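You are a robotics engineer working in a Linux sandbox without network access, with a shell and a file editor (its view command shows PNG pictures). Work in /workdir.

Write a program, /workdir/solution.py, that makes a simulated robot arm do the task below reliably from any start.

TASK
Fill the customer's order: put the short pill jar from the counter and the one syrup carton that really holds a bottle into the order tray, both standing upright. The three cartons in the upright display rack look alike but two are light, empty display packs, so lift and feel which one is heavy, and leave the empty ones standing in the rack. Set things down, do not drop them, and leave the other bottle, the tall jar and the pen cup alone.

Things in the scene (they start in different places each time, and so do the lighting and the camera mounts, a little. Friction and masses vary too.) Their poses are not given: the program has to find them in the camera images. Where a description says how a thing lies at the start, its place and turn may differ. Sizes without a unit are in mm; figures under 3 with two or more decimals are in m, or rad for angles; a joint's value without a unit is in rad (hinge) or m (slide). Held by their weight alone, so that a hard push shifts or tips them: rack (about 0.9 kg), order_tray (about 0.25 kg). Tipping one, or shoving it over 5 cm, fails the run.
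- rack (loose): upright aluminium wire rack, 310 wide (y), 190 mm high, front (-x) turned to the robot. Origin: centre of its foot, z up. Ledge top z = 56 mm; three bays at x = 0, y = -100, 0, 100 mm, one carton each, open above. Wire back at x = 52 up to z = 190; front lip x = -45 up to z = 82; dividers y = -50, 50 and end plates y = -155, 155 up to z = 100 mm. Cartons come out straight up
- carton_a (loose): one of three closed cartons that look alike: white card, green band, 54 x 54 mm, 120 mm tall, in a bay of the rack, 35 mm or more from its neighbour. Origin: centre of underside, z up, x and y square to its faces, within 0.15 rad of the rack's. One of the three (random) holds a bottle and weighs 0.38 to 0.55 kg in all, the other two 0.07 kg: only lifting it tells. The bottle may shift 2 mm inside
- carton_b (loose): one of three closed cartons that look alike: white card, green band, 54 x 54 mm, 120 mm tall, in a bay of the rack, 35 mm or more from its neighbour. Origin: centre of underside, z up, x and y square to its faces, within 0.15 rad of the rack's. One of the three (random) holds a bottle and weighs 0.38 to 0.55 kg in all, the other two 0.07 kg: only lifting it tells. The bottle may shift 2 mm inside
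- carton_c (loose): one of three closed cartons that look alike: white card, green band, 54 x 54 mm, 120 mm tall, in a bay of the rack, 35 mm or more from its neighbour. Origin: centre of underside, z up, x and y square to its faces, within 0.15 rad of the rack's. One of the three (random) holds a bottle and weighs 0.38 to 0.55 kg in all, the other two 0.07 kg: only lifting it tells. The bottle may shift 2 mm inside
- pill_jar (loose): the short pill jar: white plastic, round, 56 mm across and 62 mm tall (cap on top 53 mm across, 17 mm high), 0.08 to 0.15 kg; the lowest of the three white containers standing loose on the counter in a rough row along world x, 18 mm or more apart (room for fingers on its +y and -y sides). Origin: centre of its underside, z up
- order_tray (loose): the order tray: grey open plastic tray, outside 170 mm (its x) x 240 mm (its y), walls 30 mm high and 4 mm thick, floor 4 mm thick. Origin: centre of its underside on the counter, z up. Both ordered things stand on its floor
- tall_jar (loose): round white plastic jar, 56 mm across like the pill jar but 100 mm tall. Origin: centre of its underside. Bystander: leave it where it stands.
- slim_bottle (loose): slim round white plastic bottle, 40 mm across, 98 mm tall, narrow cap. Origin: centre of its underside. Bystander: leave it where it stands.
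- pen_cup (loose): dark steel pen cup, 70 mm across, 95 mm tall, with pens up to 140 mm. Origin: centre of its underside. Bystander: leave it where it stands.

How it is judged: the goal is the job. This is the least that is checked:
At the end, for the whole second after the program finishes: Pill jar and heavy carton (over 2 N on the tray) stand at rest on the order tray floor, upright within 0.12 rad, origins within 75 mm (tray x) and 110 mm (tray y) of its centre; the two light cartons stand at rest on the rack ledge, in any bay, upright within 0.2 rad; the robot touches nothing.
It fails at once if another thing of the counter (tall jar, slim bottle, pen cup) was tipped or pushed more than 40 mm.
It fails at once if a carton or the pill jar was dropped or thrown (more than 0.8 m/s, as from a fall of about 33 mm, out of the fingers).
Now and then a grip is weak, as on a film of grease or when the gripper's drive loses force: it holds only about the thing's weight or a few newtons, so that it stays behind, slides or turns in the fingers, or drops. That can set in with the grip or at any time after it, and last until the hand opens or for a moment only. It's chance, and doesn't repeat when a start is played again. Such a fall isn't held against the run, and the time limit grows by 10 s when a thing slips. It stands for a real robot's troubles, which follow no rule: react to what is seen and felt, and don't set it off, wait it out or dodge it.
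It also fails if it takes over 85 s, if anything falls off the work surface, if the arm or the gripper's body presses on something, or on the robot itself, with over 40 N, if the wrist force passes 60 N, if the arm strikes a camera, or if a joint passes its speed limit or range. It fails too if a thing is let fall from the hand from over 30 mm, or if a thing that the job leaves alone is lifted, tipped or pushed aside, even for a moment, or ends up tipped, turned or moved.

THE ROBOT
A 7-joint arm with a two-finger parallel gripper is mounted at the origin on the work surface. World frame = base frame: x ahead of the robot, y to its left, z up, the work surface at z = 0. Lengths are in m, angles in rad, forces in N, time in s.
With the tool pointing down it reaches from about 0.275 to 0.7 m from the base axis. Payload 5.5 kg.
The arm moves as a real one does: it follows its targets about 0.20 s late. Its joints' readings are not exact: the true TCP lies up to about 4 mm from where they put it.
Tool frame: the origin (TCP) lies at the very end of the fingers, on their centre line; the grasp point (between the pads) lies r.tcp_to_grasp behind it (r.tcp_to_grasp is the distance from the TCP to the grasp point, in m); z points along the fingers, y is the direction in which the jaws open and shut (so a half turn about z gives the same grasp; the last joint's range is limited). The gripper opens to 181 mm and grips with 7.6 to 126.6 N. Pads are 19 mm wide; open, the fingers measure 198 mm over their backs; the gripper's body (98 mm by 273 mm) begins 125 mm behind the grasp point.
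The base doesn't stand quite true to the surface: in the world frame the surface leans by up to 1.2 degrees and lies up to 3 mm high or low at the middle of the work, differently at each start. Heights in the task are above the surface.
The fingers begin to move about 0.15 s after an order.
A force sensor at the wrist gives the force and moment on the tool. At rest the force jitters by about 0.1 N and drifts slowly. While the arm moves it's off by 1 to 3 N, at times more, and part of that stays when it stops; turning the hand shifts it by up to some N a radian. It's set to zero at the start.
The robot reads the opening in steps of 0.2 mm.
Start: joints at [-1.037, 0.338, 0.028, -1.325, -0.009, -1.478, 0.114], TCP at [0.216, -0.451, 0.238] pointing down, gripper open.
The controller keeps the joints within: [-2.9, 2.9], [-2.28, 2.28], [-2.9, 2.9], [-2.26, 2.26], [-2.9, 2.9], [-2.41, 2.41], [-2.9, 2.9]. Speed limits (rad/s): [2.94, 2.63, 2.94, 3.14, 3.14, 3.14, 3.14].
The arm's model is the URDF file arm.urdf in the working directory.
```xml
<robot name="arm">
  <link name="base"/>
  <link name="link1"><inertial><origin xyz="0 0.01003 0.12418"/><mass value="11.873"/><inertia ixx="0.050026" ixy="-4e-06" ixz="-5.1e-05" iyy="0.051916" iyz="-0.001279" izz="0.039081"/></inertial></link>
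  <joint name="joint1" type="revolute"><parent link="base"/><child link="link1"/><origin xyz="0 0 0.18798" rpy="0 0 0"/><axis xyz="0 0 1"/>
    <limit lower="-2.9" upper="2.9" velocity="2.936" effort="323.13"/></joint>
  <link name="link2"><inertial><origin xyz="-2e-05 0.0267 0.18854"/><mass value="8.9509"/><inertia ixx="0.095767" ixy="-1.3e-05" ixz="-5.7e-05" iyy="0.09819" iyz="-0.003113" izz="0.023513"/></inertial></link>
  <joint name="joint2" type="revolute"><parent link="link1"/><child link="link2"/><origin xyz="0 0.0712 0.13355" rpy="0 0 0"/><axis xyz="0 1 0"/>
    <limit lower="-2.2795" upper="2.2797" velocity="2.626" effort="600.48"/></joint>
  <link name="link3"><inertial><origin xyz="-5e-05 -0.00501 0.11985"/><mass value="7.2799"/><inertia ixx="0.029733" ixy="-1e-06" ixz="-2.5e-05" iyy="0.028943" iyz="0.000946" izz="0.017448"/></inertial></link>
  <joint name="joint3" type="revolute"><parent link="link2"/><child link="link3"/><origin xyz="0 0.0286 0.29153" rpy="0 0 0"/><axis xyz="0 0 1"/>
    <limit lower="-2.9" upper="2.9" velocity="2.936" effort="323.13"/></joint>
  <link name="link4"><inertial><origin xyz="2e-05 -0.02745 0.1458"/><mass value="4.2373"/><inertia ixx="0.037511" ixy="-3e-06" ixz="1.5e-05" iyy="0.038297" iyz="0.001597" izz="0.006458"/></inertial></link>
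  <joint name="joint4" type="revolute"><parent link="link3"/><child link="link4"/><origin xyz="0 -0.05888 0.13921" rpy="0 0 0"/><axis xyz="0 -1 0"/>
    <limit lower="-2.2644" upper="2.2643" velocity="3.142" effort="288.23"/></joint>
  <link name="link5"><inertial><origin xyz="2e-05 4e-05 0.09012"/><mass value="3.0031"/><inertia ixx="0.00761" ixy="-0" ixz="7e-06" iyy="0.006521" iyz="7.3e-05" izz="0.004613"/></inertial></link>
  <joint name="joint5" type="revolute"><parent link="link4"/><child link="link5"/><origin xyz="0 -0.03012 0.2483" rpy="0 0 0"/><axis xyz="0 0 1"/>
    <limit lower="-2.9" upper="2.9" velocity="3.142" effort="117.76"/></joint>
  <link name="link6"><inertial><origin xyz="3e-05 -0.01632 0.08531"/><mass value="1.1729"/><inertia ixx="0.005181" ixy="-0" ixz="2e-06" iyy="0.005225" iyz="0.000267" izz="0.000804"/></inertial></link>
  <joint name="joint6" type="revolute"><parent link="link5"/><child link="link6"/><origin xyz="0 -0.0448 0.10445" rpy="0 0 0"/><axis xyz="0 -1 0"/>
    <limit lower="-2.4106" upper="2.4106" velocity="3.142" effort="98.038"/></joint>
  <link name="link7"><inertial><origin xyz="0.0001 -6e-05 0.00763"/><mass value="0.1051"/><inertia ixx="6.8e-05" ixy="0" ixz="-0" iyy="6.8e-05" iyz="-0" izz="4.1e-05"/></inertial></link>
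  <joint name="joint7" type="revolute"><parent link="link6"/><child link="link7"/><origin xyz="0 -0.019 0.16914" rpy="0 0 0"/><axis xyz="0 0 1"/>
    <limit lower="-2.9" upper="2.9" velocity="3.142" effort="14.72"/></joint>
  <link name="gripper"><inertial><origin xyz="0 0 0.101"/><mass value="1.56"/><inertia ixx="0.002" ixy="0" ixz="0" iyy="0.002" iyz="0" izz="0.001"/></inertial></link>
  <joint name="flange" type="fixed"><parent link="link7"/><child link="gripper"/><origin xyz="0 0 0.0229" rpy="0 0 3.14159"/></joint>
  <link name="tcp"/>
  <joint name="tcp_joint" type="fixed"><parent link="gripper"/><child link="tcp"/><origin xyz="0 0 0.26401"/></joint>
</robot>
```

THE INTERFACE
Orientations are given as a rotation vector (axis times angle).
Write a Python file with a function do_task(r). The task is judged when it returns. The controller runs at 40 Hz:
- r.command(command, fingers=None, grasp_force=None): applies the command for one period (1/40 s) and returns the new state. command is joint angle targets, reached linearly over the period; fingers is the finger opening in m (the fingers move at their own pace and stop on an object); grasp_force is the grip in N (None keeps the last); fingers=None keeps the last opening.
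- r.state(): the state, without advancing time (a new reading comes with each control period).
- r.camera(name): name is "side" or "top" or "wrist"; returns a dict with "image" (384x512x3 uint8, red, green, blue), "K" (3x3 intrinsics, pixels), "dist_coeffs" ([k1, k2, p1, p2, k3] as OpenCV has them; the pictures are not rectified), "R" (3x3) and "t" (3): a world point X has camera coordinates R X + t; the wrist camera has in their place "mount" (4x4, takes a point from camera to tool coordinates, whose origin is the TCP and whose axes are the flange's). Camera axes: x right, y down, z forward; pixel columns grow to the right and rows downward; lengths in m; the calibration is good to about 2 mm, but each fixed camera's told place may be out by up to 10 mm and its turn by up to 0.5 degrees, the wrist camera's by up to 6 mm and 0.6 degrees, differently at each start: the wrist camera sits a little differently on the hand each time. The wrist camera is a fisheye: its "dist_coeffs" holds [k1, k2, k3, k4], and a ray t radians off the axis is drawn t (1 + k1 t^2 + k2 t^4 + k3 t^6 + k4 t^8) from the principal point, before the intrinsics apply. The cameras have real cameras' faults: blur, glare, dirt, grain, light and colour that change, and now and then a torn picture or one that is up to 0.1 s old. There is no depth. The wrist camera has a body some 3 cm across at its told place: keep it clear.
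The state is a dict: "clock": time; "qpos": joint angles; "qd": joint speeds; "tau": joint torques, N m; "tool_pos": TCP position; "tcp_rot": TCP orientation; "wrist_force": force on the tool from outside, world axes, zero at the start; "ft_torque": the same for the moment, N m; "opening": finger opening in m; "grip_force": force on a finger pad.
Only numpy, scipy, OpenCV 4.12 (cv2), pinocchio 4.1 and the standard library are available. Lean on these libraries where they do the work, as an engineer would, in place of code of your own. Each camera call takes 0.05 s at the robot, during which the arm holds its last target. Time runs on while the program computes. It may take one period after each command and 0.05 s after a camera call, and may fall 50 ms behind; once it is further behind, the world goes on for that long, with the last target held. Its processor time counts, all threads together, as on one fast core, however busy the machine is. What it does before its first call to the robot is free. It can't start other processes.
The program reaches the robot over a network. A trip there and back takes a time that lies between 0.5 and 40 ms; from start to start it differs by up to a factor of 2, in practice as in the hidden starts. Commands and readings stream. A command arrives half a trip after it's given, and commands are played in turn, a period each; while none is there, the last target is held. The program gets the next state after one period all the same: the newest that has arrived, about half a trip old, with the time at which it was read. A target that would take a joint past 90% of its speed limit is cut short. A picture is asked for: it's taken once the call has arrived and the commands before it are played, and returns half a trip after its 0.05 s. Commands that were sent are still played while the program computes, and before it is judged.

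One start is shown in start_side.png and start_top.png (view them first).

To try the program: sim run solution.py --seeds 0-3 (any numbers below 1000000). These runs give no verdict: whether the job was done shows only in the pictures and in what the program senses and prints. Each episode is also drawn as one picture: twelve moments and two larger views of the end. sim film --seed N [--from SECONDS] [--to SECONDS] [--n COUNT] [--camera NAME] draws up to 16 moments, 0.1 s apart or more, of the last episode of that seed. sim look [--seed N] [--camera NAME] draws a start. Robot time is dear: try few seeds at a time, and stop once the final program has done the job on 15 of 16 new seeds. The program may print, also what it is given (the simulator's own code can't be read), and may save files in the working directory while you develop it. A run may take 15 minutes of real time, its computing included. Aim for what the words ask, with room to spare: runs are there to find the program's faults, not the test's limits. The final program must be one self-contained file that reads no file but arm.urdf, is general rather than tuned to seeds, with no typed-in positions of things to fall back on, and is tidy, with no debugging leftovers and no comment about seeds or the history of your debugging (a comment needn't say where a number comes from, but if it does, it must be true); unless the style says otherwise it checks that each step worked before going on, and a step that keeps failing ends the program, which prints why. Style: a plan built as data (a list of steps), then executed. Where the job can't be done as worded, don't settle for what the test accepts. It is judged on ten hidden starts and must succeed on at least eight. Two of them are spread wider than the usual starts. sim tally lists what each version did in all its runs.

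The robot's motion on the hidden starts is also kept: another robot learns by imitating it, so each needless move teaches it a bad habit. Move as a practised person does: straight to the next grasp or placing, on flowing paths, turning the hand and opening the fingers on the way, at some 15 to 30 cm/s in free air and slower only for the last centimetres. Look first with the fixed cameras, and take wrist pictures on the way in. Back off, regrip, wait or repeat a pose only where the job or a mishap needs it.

View /workdir/start_side.png

View /workdir/start_top.png

```bash
cd /workdir; ls -la; cat arm.urdf | head -50; sim --help; nproc; python3 -V
```

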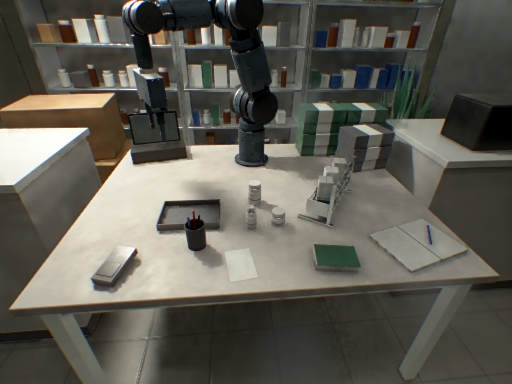

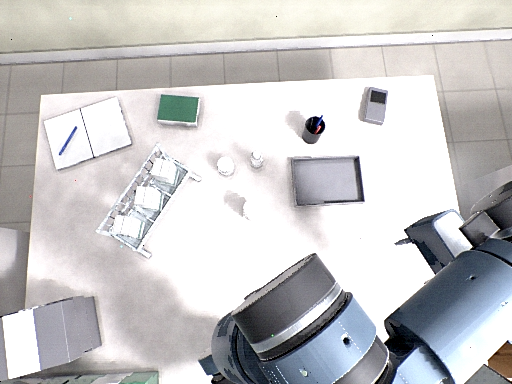

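```text
total 512
drwxr-xr-x  3 agent agent   4096 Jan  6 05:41 .
drwxr-xr-x 23 root  root    4096 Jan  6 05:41 ..
-rw-r--r--  1 agent agent   3493 Jan  1  1970 arm.urdf
drwxr-xr-x  2 agent agent   4096 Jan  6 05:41 pics
-rw-r--r--  1 agent agent 241873 Jan  1  1970 start_side.png
-rw-r--r--  1 agent agent 262016 Jan  1  1970 start_top.png
<robot name="arm">
  <link name="base"/>
  <link name="link1"><inertial><origin xyz="0 0.01003 0.12418"/><mass value="11.873"/><inertia ixx="0.050026" ixy="-4e-06" ixz="-5.1e-05" iyy="0.051916" iyz="-0.001279" izz="0.039081"/></inertial></link>
  <joint name="joint1" type="revolute"><parent link="base"/><child link="link1"/><origin xyz="0 0 0.18798" rpy="0 0 0"/><axis xyz="0 0 1"/>
    <limit lower="-2.9" upper="2.9" velocity="2.936" effort="323.13"/></joint>
  <link name="link2"><inertial><origin xyz="-2e-05 0.0267 0.18854"/><mass value="8.9509"/><inertia ixx="0.095767" ixy="-1.3e-05" ixz="-5.7e-05" iyy="0.09819" iyz="-0.003113" izz="0.023513"/></inertial></link>
  <joint name="joint2" type="revolute"><parent link="link1"/><child link="link2"/><origin xyz="0 0.0712 0.13355" rpy="0 0 0"/><axis xyz="0 1 0"/>
    <limit lower="-2.2795" upper="2.2797" velocity="2.626" effort="600.48"/></joint>
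  <link name="link3"><inertial><origin xyz="-5e-05 -0.00501 0.11985"/><mass value="7.2799"/><inertia ixx="0.029733" ixy="-1e-06" ixz="-2.5e-05" iyy="0.028943" iyz="0.000946" izz="0.017448"/></inertial></link>
  <joint name="joint3" type="revolute"><parent link="link2"/><child link="link3"/><origin xyz="0 0.0286 0.29153" rpy="0 0 0"/><axis xyz="0 0 1"/>
    <limit lower="-2.9" upper="2.9" velocity="2.936" effort="323.13"/></joint>
  <link name="link4"><inertial><origin xyz="2e-05 -0.02745 0.1458"/><mass value="4.2373"/><inertia ixx="0.037511" ixy="-3e-06" ixz="1.5e-05" iyy="0.038297" iyz="0.001597" izz="0.006458"/></inertial></link>
  <joint name="joint4" type="revolute"><parent link="link3"/><child link="link4"/><origin xyz="0 -0.05888 0.13921" rpy="0 0 0"/><axis xyz="0 -1 0"/>
    <limit lower="-2.2644" upper="2.2643" velocity="3.142" effort="288.23"/></joint>
  <link name="link5"><inertial><origin xyz="2e-05 4e-05 0.09012"/><mass value="3.0031"/><inertia ixx="0.00761" ixy="-0" ixz="7e-06" iyy="0.006521" iyz="7.3e-05" izz="0.004613"/></inertial></link>
  <joint name="joint5" type="revolute"><parent link="link4"/><child link="link5"/><origin xyz="0 -0.03012 0.2483" rpy="0 0 0"/><axis xyz="0 0 1"/>
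    <limit lower="-2.9" upper="2.9" velocity="3.142" effort="117.76"/></joint>
  <link name="link6"><inertial><origin xyz="3e-05 -0.01632 0.08531"/><mass value="1.1729"/><inertia ixx="0.005181" ixy="-0" ixz="2e-06" iyy="0.005225" iyz="0.000267" izz="0.000804"/></inertial></link>
  <joint name="joint6" type="revolute"><parent link="link5"/><child link="link6"/><origin xyz="0 -0.0448 0.10445" rpy="0 0 0"/><axis xyz="0 -1 0"/>
    <limit lower="-2.4106" upper="2.4106" velocity="3.142" effort="98.038"/></joint>
  <link name="link7"><inertial><origin xyz="0.0001 -6e-05 0.00763"/><mass value="0.1051"/><inertia ixx="6.8e-05" ixy="0" ixz="-0" iyy="6.8e-05" iyz="-0" izz="4.1e-05"/></inertial></link>
  <joint name="joint7" type="revolute"><parent link="link6"/><child link="link7"/><origin xyz="0 -0.019 0.16914" rpy="0 0 0"/><axis xyz="0 0 1"/>
    <limit lower="-2.9" upper="2.9" velocity="3.142" effort="14.72"/></joint>
  <link name="gripper"><inertial><origin xyz="0 0 0.101"/><mass value="1.56"/><inertia ixx="0.002" ixy="0" ixz="0" iyy="0.002" iyz="0" izz="0.001"/></inertial></link>
  <joint name="flange" type="fixed"><parent link="link7"/><child link="gripper"/><origin xyz="0 0 0.0229" rpy="0 0 3.14159"/></joint>
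  <link name="tcp"/>
  <joint name="tcp_joint" type="fixed"><parent link="gripper"/><child link="tcp"/><origin xyz="0 0 0.26401"/></joint>
</robot>usage: sim [-h] {run,look,film,tally} ...

positional arguments:
  {run,look,film,tally}

options:
  -h, --help            show this help message and exit
4
Python 3.13.15
```

```bash
cd /workdir; sim run --help; sim look --help; sim film --help; sim tally --help; ls pics; python3 -c "import matplotlib; print(1)"; pip list 2>/dev/null
```

```text
usage: sim run [-h] [--seeds SEEDS] [--film] program

positional arguments:
  program

options:
  -h, --help     show this help message and exit
  --seeds SEEDS
  --film
usage: sim look [-h] [--seed SEED] [--camera CAMERA]

options:
  -h, --help       show this help message and exit
  --seed SEED
  --camera CAMERA
usage: sim film [-h] [--seed SEED] [--from START] [--to STOP] [--n N]
                [--camera CAMERA]

options:
  -h, --help       show this help message and exit
  --seed SEED
  --from START
  --to STOP
  --n N
  --camera CAMERA
usage: sim tally [-h] [program]

positional arguments:
  program

options:
  -h, --help  show this help message and exit
Traceback (most recent call last):
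  File "<string>", line 1, in <module>
    import matplotlib; print(1)
    ^^^^^^^^^^^^^^^^^
ModuleNotFoundError: No module named 'matplotlib'
```

```bash
cd /workdir; mkdir -p data; cat > probe.py <<'E'
import numpy as np, pickle, time, os
def do_task(r):
    out={'state':r.state(),'g':r.tcp_to_grasp}
    for n in ['side','top','wrist']:
        out[n]=[r.camera(n) for _ in range(3)]
    print([a for a in dir(r) if not a.startswith('_')])
    print(r.state(), r.tcp_to_grasp)
    for n in ['side','top','wrist']:
        print(n,{k:v for k,v in out[n][0].items() if k!='image'})
    pickle.dump(out,open('data/p_%d.pkl'%(time.time()*1000),'wb'))
E
time sim run probe.py --seeds 0-0; ls data pics
```

```bash
cd /workdir; for s in 1 2 3; do sim look --seed $s; done; sim look --seed 1 --camera wrist; ls pics
```

```text
seed 0: ran (1.85 s)
  peaks (forces smoothed over 0.04 s; joint_speed as a share of its limit): {'wrist_N': 0.03, 'joint_speed': 0.0}
  printed:
    ['PlanningError', 'camera', 'command', 'state', 'tcp_to_grasp']
    {'clock': 0.55, 'qpos': array([-1.03719213,  0.33866652,  0.02808839, -1.32554627, -0.00920651,
           -1.47850439,  0.11408833]), 'qd': array([ 1.40433387e-04,  1.68421998e-04,  4.44745099e-04, -2.23814639e-04,
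           -5.44418625e-04, -3.34390692e-04,  2.78239697e-05]), 'tau': array([-4.40338864e-01, -5.45743436e+01, -3.44986036e+00,  3.92326129e+01,
           -2.69754446e+00, -7.22961451e-02,  4.29910546e-02]), 'tool_pos': array([ 0.21596574, -0.4506337 ,  0.23805276]), 'tcp_rot': array([-2.65795617e+00,  1.67368742e+00,  1.29946214e-03]), 'wrist_force': array([-0.05270976, -0.17712935, -0.10506548]), 'ft_torque': array([-0.00424119,  0.00391529,  0.00768901]), 'grip_force': 0.0, 'opening': 0.180776} 0.0115
    side {'K': array([[278.592,   0.   , 259.244],
           [  0.   , 278.592, 194.86 ],
           [  0.   ,   0.   ,   1.   ]]), 'dist_coeffs': array([0., 0., 0., 0., 0.]), 'R': array([[ 0.11497672,  0.99300441,  0.02688124],
           [ 0.51049895, -0.0358518 , -0.85913065],
           [-0.85215678,  0.11250287, -0.51104983]]), 't': array([-0.0569861 , -0.20917675,  1.61971439])}
    top {'K': array([[349.008,   0.   , 247.98 ],
           [  0.   , 348.104, 193.444],
           [  0.   ,   0.   ,   1.   ]]), 'dist_coeffs': array([-0.05142,  0.05377, -0.00019,  0.00067, -0.01749]), 'R': array([[-0.02680402, -0.99954727, -0.01366712],
           [-0.97382347,  0.02919648, -0.22542273],
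           [ 0.22571971,  0.00726713, -0.97416518]]), 't': array([0.00902894, 0.53045733, 1.08892377])}
    wrist {'K': array([[171.144,   0.   , 267.636],
           [  0.   , 171.44 , 191.804],
           [  0.   ,   0.   ,   1.   ]]), 'dist_coeffs': array([-0.0184 , -0.00655,  0.00138, -0.0001 ]), 'mount': array([[ 1.41674173e-04, -9.73696953e-01, -2.27846931e-01,
             8.31176085e-02],
           [ 9.99999318e-01,  4.02018369e-04, -1.09621834e-03,
            -1.27318689e-02],
           [ 1.15898311e-03, -2.27846620e-01,  9.73696346e-01,
            -2.45390932e-01],
           [ 0.00000000e+00,  0.00000000e+00,  0.00000000e+00,
             1.00000000e+00]])}
1 run
data:
p_1799214139643.pkl

pics:

real	0m10.563s
user	0m0.041s
sys	0m0.010s
```

```text
picture: /workdir/pics/look_1.png
picture: /workdir/pics/look_2.png
picture: /workdir/pics/look_3.png
picture: /workdir/pics/look_4.png
look_1.png
look_2.png
look_3.png
look_4.png
```

View /workdir/pics/look_1.png

View /workdir/pics/look_2.png

View /workdir/pics/look_4.png

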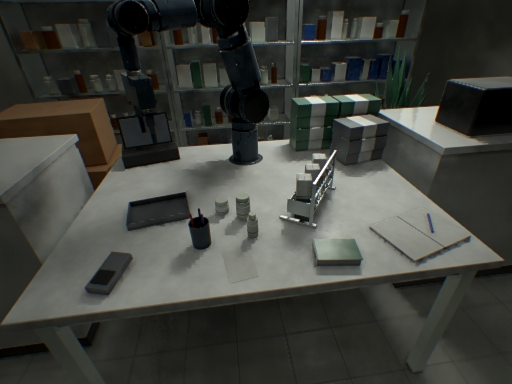

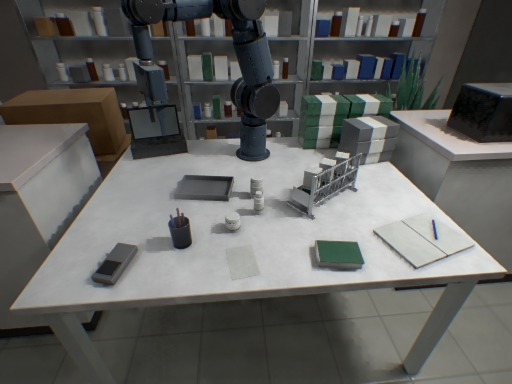

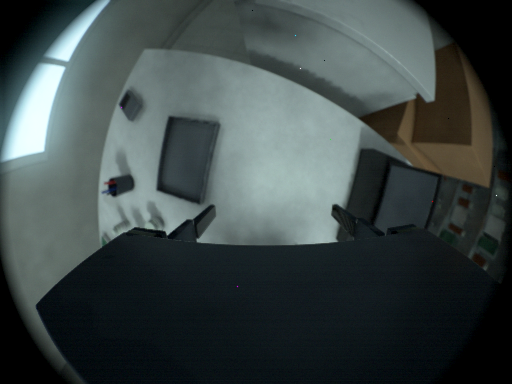

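```bash
cd /workdir; cat > v1.py <<'E'
import pickle,glob,cv2,numpy as np
d=pickle.load(open(sorted(glob.glob('data/p_*'))[0],'rb'))
for n in ['side','top']:
    c=d[n][0]; print(n,-c['R'].T@c['t'])
a=np.hstack([d['side'][i]['image'][130:270,140:380] for i in range(2)])
b=np.hstack([d['top'][i]['image'][100:280,80:320] for i in range(2)])
cv2.imwrite('pics/z.png',cv2.resize(np.vstack([a,b]),None,fx=3.5,fy=3.5,interpolation=cv2.INTER_CUBIC)[...,::-1])
E
python3 v1.py; for s in 4 5 6 7; do sim look --seed $s --camera top; done
```

View /workdir/pics/z.png

```text
side [ 1.49358718 -0.13313442  0.64957647]
top [ 0.27102225 -0.01437598  1.18049217]
picture: /workdir/pics/look_5.png
picture: /workdir/pics/look_6.png
picture: /workdir/pics/look_7.png
picture: /workdir/pics/look_8.png
```

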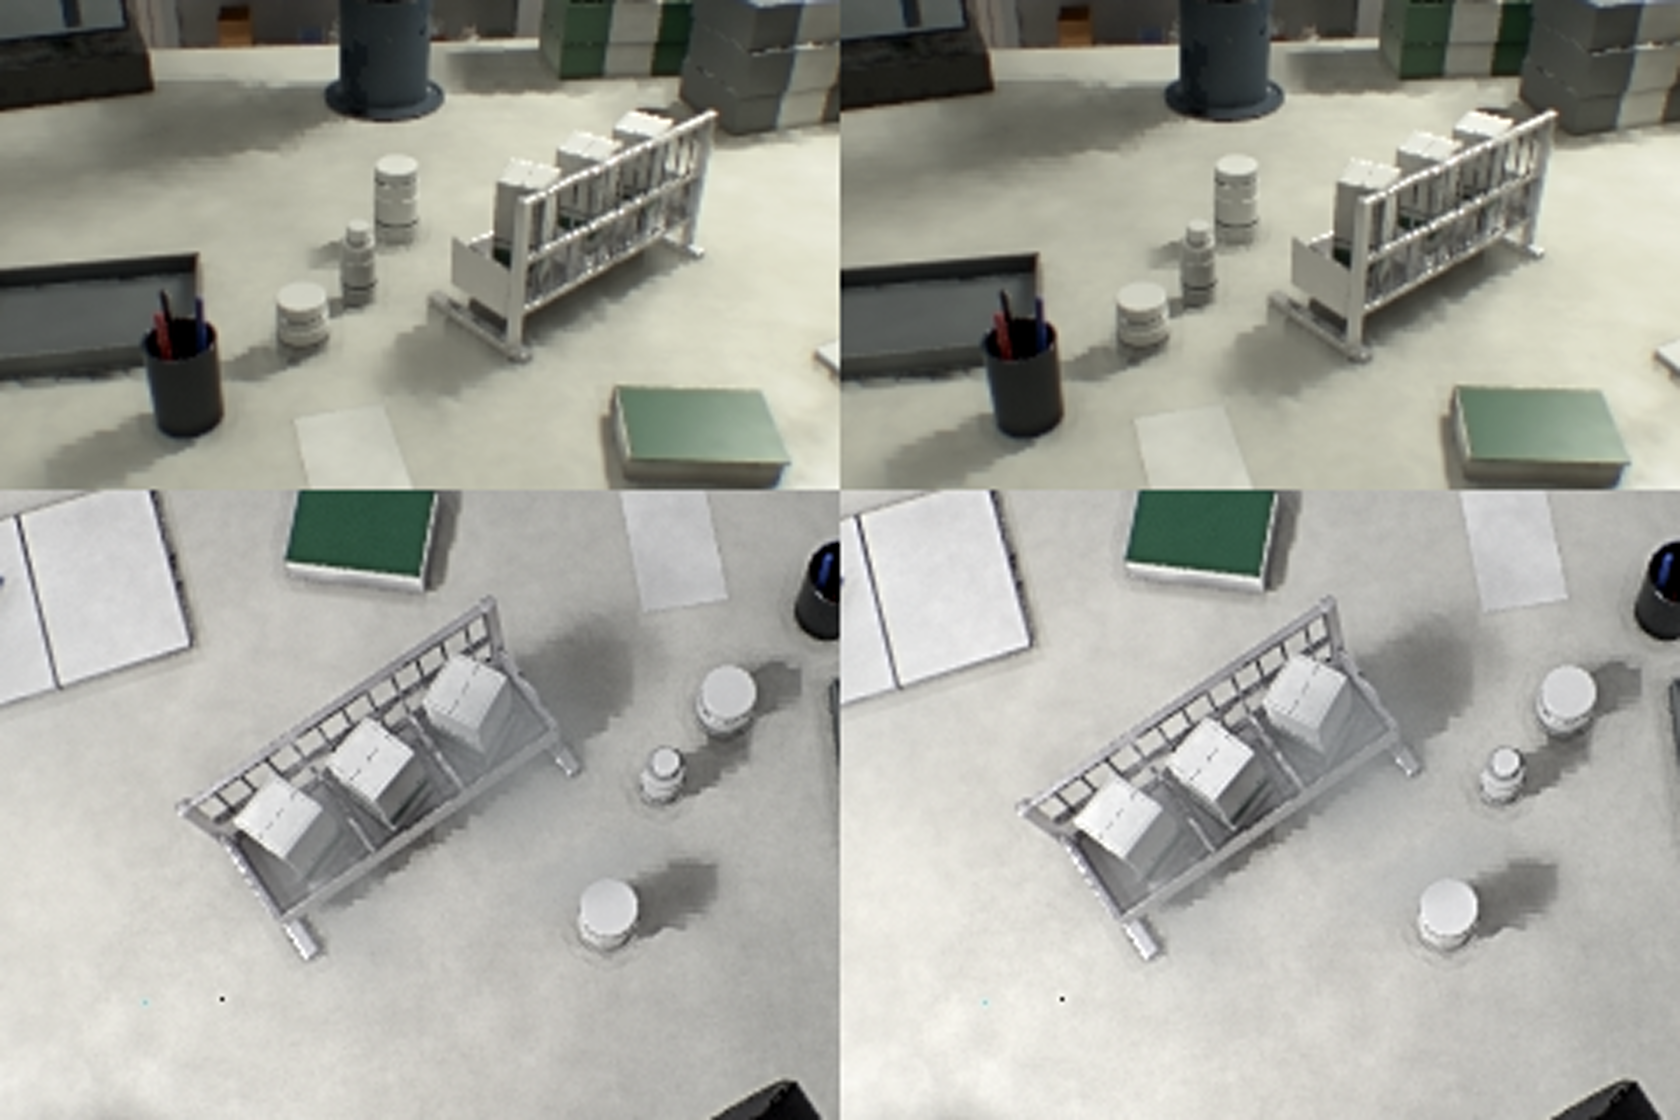

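```bash
cd /workdir; python3 -c "
import cv2,numpy as np
I=[cv2.imread('pics/look_%d.png'%i) for i in (5,6,7,8)]
cv2.imwrite('pics/z.png',cv2.resize(np.vstack([np.hstack(I[:2]),np.hstack(I[2:])]),None,fx=1.7,fy=1.7,interpolation=cv2.INTER_CUBIC))"
```

View /workdir/pics/z.png

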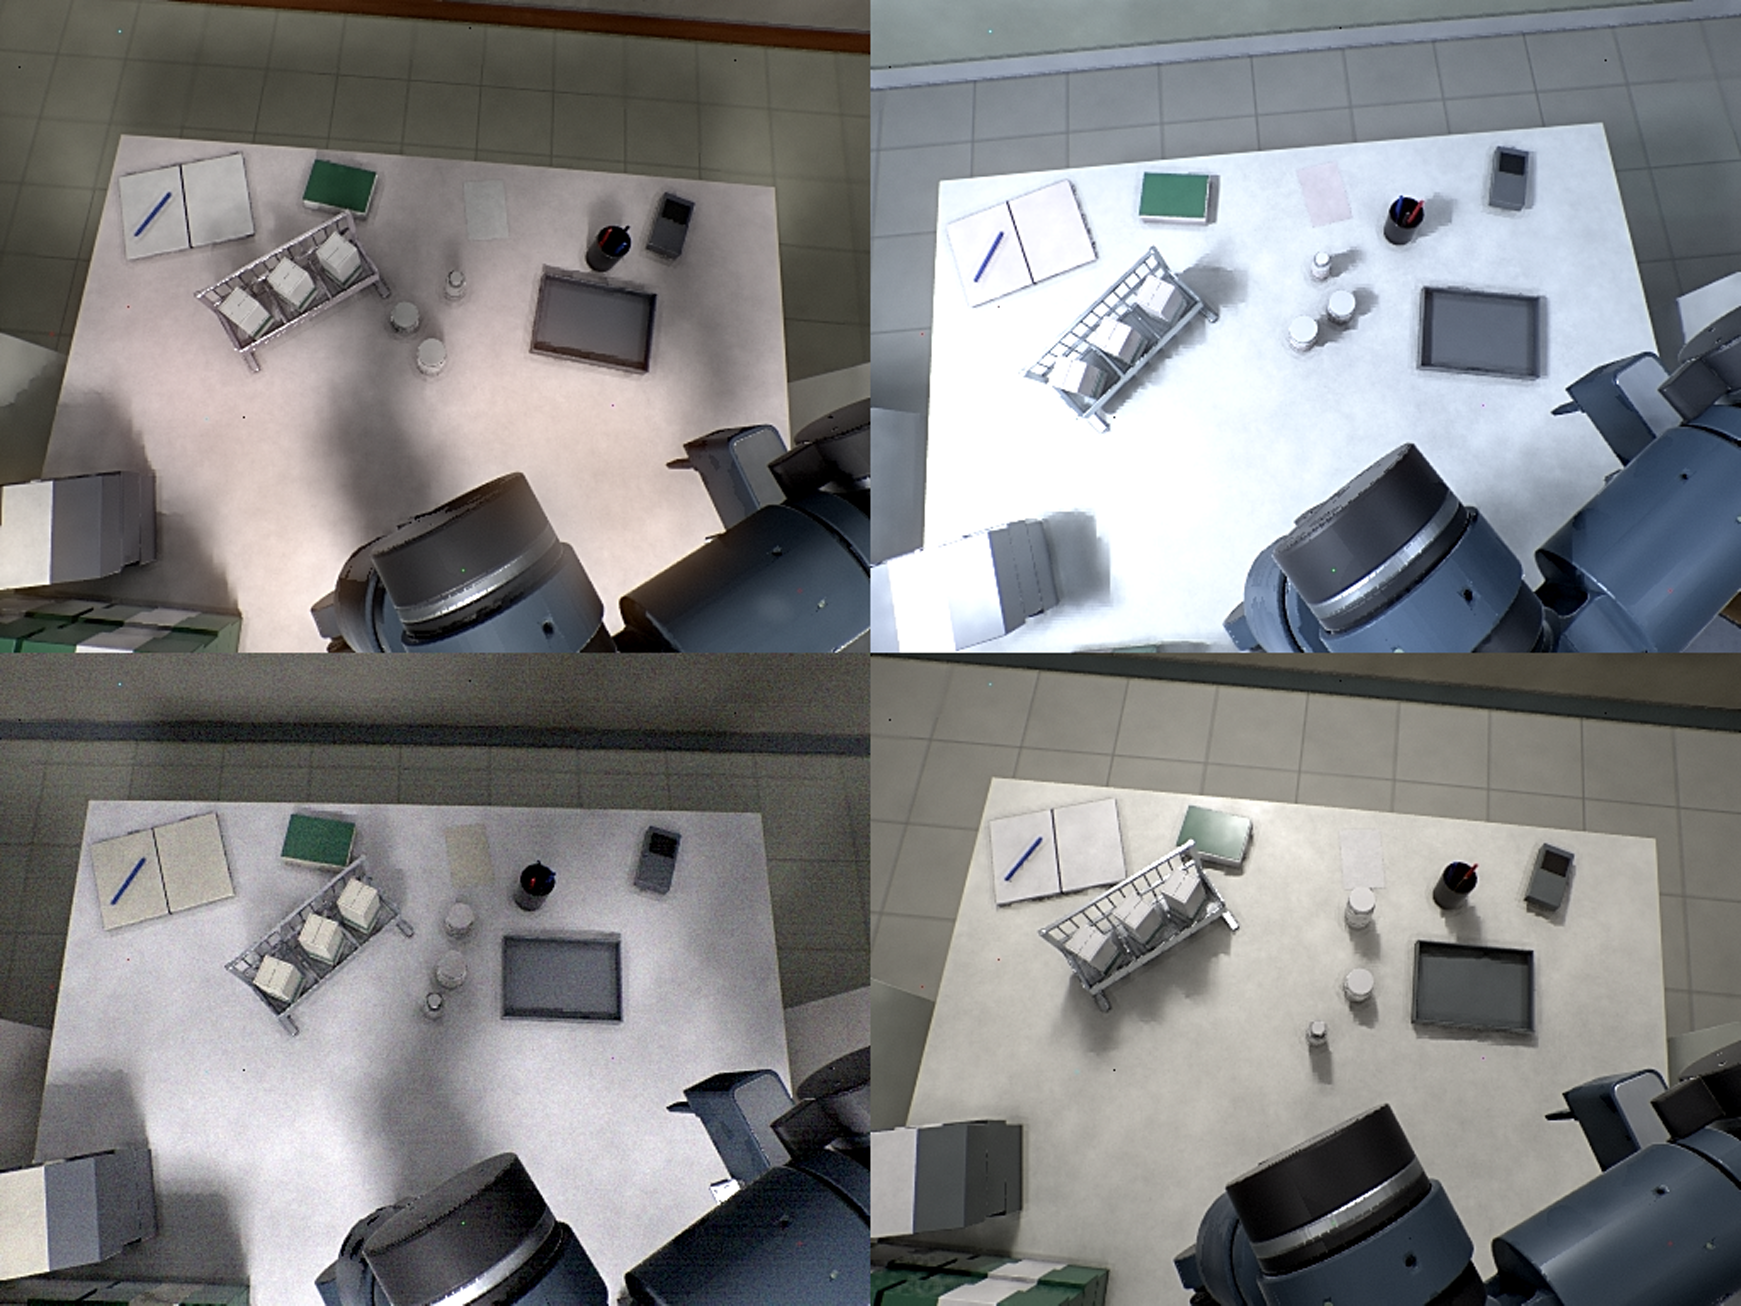

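```bash
cd /workdir; rm data/*; cat > probe.py <<'E'
import numpy as np, pickle, time, os
def do_task(r):
    out={'state':r.state()}
    for n in ['side','top','wrist']:
        out[n]=[r.camera(n) for _ in range(3)]
    pickle.dump(out,open('data/p_%d.pkl'%(time.time()*1000),'wb'))
E
time sim run probe.py --seeds 0-23 | grep -c ran; ls data | wc -l
cat > probe2.py <<'E'
import numpy as np, pickle, time, os, pinocchio as pin
m=pin.buildModelFromUrdf('arm.urdf'); d=m.createData(); F=m.getFrameId('tcp')
def Rz(a): return np.array([[np.cos(a),np.sin(a),0],[np.sin(a),-np.cos(a),0],[0,0,-1]])
def ik(q,p,R):
    q=q.copy()
    for _ in range(6):
        J=pin.computeFrameJacobian(m,d,q,F,pin.LOCAL_WORLD_ALIGNED); pin.framesForwardKinematics(m,d,q); T=d.oMf[F]
        e=np.r_[p-T.translation,pin.log3(R@T.rotation.T)]
        q+=J.T@np.linalg.solve(J@J.T+1e-6*np.eye(6),e)
    return q
def do_task(r):
    s=r.state(); q=s['qpos'].copy(); p=s['tool_pos'].copy(); yaw=-1.124
    log=[];pics=[]
    for P,Y,T,w in [((0.5,0,0.2),0,2.5,0.1),((0.5,0.0,0.14),0,0.8,0.08),((0.42,0.32,0.26),0.6,2,0.08),((0.42,0.32,0.215),0.6,0.6,0.054),((0.42,0.32,0.225),0.6,0.6,0.0)]:
        P=np.array(P);n=int(T*40)
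        for i in range(n+24):
            u=min(1,(i+1)/n);u=u**3*(10-15*u+6*u*u)
            q=ik(q,p+(P-p)*u,Rz(yaw+(Y-yaw)*u)); s=r.command(q,w); log.append((q.copy(),p+(P-p)*u,s))
        p,yaw=P,Y
        pics.append((r.state(),r.camera('wrist'),r.camera('side'),r.state()))
    pickle.dump((log,pics),open('w_%d.pkl'%(time.time()*1000),'wb'))
E
sim run probe2.py --seeds 0-0
```

```text
24
24
seed 0: ran (11.42 s)
  peaks (forces smoothed over 0.04 s; joint_speed as a share of its limit): {'wrist_N': 1.59, 'joint_speed': 0.2}
seed 0 drawn, picture: /workdir/pics/film_26_0.png
1 run

real	1m5.815s
user	0m0.032s
sys	0m0.027s
```

```bash
cd /workdir; cat > v2.py <<'E'
import pickle,glob,cv2,numpy as np
log,pics=pickle.load(open(sorted(glob.glob('w_*'))[0],'rb'))
I=[p[1]['image'][20:270,110:420] for p in pics]+[pics[3][2]['image'][30:280,150:460]]
cv2.imwrite('pics/z.png',cv2.resize(np.vstack([np.hstack(I[:2]),np.hstack(I[2:4]),np.hstack(I[4:])]),None,fx=2.6,fy=2.6,interpolation=cv2.INTER_CUBIC)[...,::-1])
np.set_printoptions(precision=4,suppress=True,linewidth=200)
for q,p,s in log[::6]: print('%.3f'%s['clock'],p,s['tool_pos']-p,s['wrist_force'].round(2),round(s['opening'],4))
for p in pics: print(p[0]['clock'],p[3]['clock'],p[1]['mount'][:3,3])
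E
python3 v2.py
```

View /workdir/pics/z.png

View /workdir/pics/film_26_0.png

```text
0.025 [ 0.216  -0.4506  0.2381] [-0. -0. -0.] [ 0.04 -0.06  0.04] 0.1808
0.175 [ 0.2168 -0.4492  0.2379] [-0.0009 -0.0014  0.0001] [ 0.01  0.09 -0.03] 0.1801
0.325 [ 0.2211 -0.4426  0.2374] [-0.0049 -0.008   0.0007] [-0.37 -0.02 -0.11] 0.1536
0.475 [ 0.2303 -0.4279  0.2361] [-0.0112 -0.018   0.0011] [-0.04 -0.95 -0.52] 0.1213
0.625 [ 0.2454 -0.404   0.2341] [-0.0191 -0.0287  0.0022] [-1.63 -0.31 -0.47] 0.1012
0.775 [ 0.2661 -0.3711  0.2313] [-0.0245 -0.0397  0.0034] [-1.49  0.05  0.91] 0.1001
0.925 [ 0.2918 -0.3303  0.2279] [-0.0314 -0.0509  0.0046] [-0.91 -1.17 -1.28] 0.1001
1.075 [ 0.3212 -0.2837  0.224 ] [-0.0367 -0.0599  0.0056] [-0.81  0.96  0.33] 0.1001
1.225 [ 0.3527 -0.2338  0.2197] [-0.0399 -0.0657  0.0064] [-0.11 -0.06 -0.11] 0.1001
1.375 [ 0.3844 -0.1834  0.2155] [-0.041  -0.0678  0.0069] [-0.74  1.74 -1.44] 0.1001
1.525 [ 0.4147 -0.1353  0.2114] [-0.0399 -0.0661  0.0069] [-1.51  1.02  0.41] 0.1001
1.675 [ 0.4418 -0.0924  0.2078] [-0.0365 -0.0607  0.0083] [-0.53 -0.69  0.59] 0.1001
1.825 [ 0.4643 -0.0567  0.2048] [-0.036  -0.0513  0.0058] [-1.13  0.7  -0.26] 0.1001
1.975 [ 0.4813 -0.0297  0.2025] [-0.0294 -0.0402  0.0042] [-0.59 -0.76 -0.07] 0.1001
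2.125 [ 0.4924 -0.012   0.201 ] [-0.019  -0.0278  0.0033] [-1.41  0.66  0.29] 0.1001
2.275 [ 0.4982 -0.0029  0.2002] [-0.0105 -0.0161  0.0015] [0.17 0.9  0.27] 0.1001
2.425 [ 0.4999 -0.0001  0.2   ] [-0.0047 -0.007   0.    ] [-0.72  0.28 -0.67] 0.1001
2.575 [0.5 0.  0.2] [-0.0014 -0.0022  0.    ] [-0.89 -0.23  0.03] 0.1001
2.725 [0.5 0.  0.2] [-0.0004 -0.001   0.0003] [-0.9  -0.2  -0.53] 0.1001
2.875 [0.5 0.  0.2] [-0.0001 -0.0006  0.0003] [-0.92 -0.54 -0.32] 0.1001
3.025 [0.5 0.  0.2] [-0.0001 -0.0003  0.0001] [-0.89 -0.42  0.04] 0.1001
3.300 [0.5    0.     0.1996] [-0.     -0.0001  0.0004] [-0.81 -0.4  -0.25] 0.1001
3.450 [0.5    0.     0.1916] [-0.     -0.      0.0083] [-0.92 -0.44 -0.08] 0.0925
3.600 [0.5    0.     0.1735] [0.0038 0.0014 0.0233] [-0.65 -0.18  0.69] 0.0805
3.750 [0.5    0.     0.1535] [0.0022 0.003  0.0266] [-1.01  0.09 -0.25] 0.08
3.900 [0.5    0.     0.1418] [0.0009 0.002  0.019 ] [-0.72 -0.9  -1.19] 0.08
4.050 [0.5  0.   0.14] [-0.      0.0014  0.0065] [-0.88 -0.32 -0.69] 0.08
4.200 [0.5  0.   0.14] [-0.      0.0005  0.0015] [-0.78 -0.41  0.04] 0.08
4.350 [0.5  0.   0.14] [0.0004 0.0003 0.0007] [-0.86 -0.44 -0.1 ] 0.08
4.500 [0.5  0.   0.14] [0.0003 0.0001 0.0004] [-0.78 -0.25 -0.1 ] 0.08
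4.775 [0.5  0.   0.14] [ 0.0002 -0.      0.0003] [-1.05 -0.4   0.03] 0.08
4.925 [0.4995 0.0019 0.1407] [ 0.0006 -0.0019 -0.0004] [-0.97 -0.41 -0.12] 0.08
5.075 [0.4973 0.0106 0.144 ] [ 0.0025 -0.0097 -0.0038] [-0.81 -0.85 -0.37] 0.08
5.225 [0.4927 0.029  0.1509] [ 0.0058 -0.024  -0.0108] [ 0.19 -2.03 -0.65] 0.08
5.375 [0.4856 0.0576 0.1616] [ 0.0088 -0.037  -0.0149] [-0.95 -0.82 -0.36] 0.08
5.525 [0.4763 0.0947 0.1755] [ 0.012  -0.0466 -0.0175] [-0.89 -1.4   1.1 ] 0.08
5.675 [0.4656 0.1376 0.1916] [ 0.0108 -0.0557 -0.0223] [-0.31 -0.9   0.4 ] 0.08
5.825 [0.4544 0.1824 0.2084] [ 0.0115 -0.0605 -0.0244] [-0.35 -2.1   0.45] 0.08
5.975 [0.4437 0.2253 0.2245] [ 0.0116 -0.0594 -0.0239] [-0.19 -1.73  0.93] 0.08
6.125 [0.4344 0.2624 0.2384] [ 0.0086 -0.0515 -0.0211] [-1.68  0.39  0.04] 0.08
6.275 [0.4273 0.291  0.2491] [ 0.0064 -0.0413 -0.0148] [-2.82 -0.53  0.48] 0.08
6.425 [0.4227 0.3094 0.256 ] [ 0.0026 -0.0284 -0.0102] [-2.86 -0.19 -1.04] 0.08
6.575 [0.4205 0.3181 0.2593] [ 0.0014 -0.0154 -0.0056] [-2.12 -0.54  0.2 ] 0.08
6.725 [0.42 0.32 0.26] [ 0.0002 -0.0058 -0.0027] [-0.7  -0.46  0.4 ] 0.08
6.875 [0.42 0.32 0.26] [-0.0001 -0.0018 -0.001 ] [-1.16 -0.78  0.19] 0.08
7.025 [0.42 0.32 0.26] [ 0.0001 -0.001  -0.0001] [-1.14 -0.87 -0.16] 0.08
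7.175 [0.42 0.32 0.26] [ 0.0001 -0.0006  0.    ] [-1.42 -0.58 -0.17] 0.08
7.325 [0.42 0.32 0.26] [ 0.     -0.0003 -0.    ] [-0.98 -0.7  -0.06] 0.08
7.600 [0.42   0.32   0.2571] [-0.     -0.0001  0.0029] [-1.18 -0.88 -0.05] 0.08
7.750 [0.42  0.32  0.241] [0.0005 0.0008 0.0187] [-1.9  -1.48  1.25] 0.0632
7.900 [0.42   0.32   0.2219] [0.0003 0.0044 0.0261] [-1.42  0.73  1.25] 0.0543
8.050 [0.42  0.32  0.215] [-0.0006  0.0015  0.014 ] [-1.29 -0.29 -1.27] 0.054
8.200 [0.42  0.32  0.215] [-0.0006  0.0002  0.0033] [-1.51 -0.77 -0.54] 0.054
8.350 [0.42  0.32  0.215] [-0.0001  0.0005  0.001 ] [-1.52 -1.15  0.54] 0.054
8.500 [0.42  0.32  0.215] [0.0001 0.0004 0.0004] [-1.05 -0.76  0.09] 0.054
8.650 [0.42  0.32  0.215] [0.0001 0.0002 0.0001] [-1.15 -1.15 -0.05] 0.054
8.925 [0.42   0.32   0.2156] [ 0.      0.     -0.0006] [-1.25 -0.91  0.29] 0.054
9.075 [0.42   0.32   0.2192] [ 0.      0.     -0.0042] [-1.14 -0.84  0.18] 0.0373
9.225 [0.42   0.32   0.2235] [-0.001  -0.0016 -0.0084] [-1.79 -1.21 -1.12] 0.0064
9.375 [0.42  0.32  0.225] [-0.0002 -0.0021 -0.0059] [-0.92 -0.69  0.23] 0.0005
9.525 [0.42  0.32  0.225] [ 0.0007 -0.0019 -0.003 ] [-0.81 -1.05 -0.39] 0.0005
9.675 [0.42  0.32  0.225] [ 0.0005 -0.0008 -0.0012] [-1.12 -1.3   0.18] 0.0005
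9.825 [0.42  0.32  0.225] [-0.0001  0.0002 -0.0003] [-1.02 -1.01 -0.21] 0.0005
9.975 [0.42  0.32  0.225] [-0.      0.0001 -0.0001] [-1.37 -1.   -0.06] 0.0005
3.1 3.225 [ 0.0831 -0.0127 -0.2454]
4.625 4.75 [ 0.0831 -0.0127 -0.2454]
7.35 7.475 [ 0.0831 -0.0127 -0.2454]
8.675 8.8 [ 0.0831 -0.0127 -0.2454]
10.0 10.125 [ 0.0831 -0.0127 -0.2454]
```

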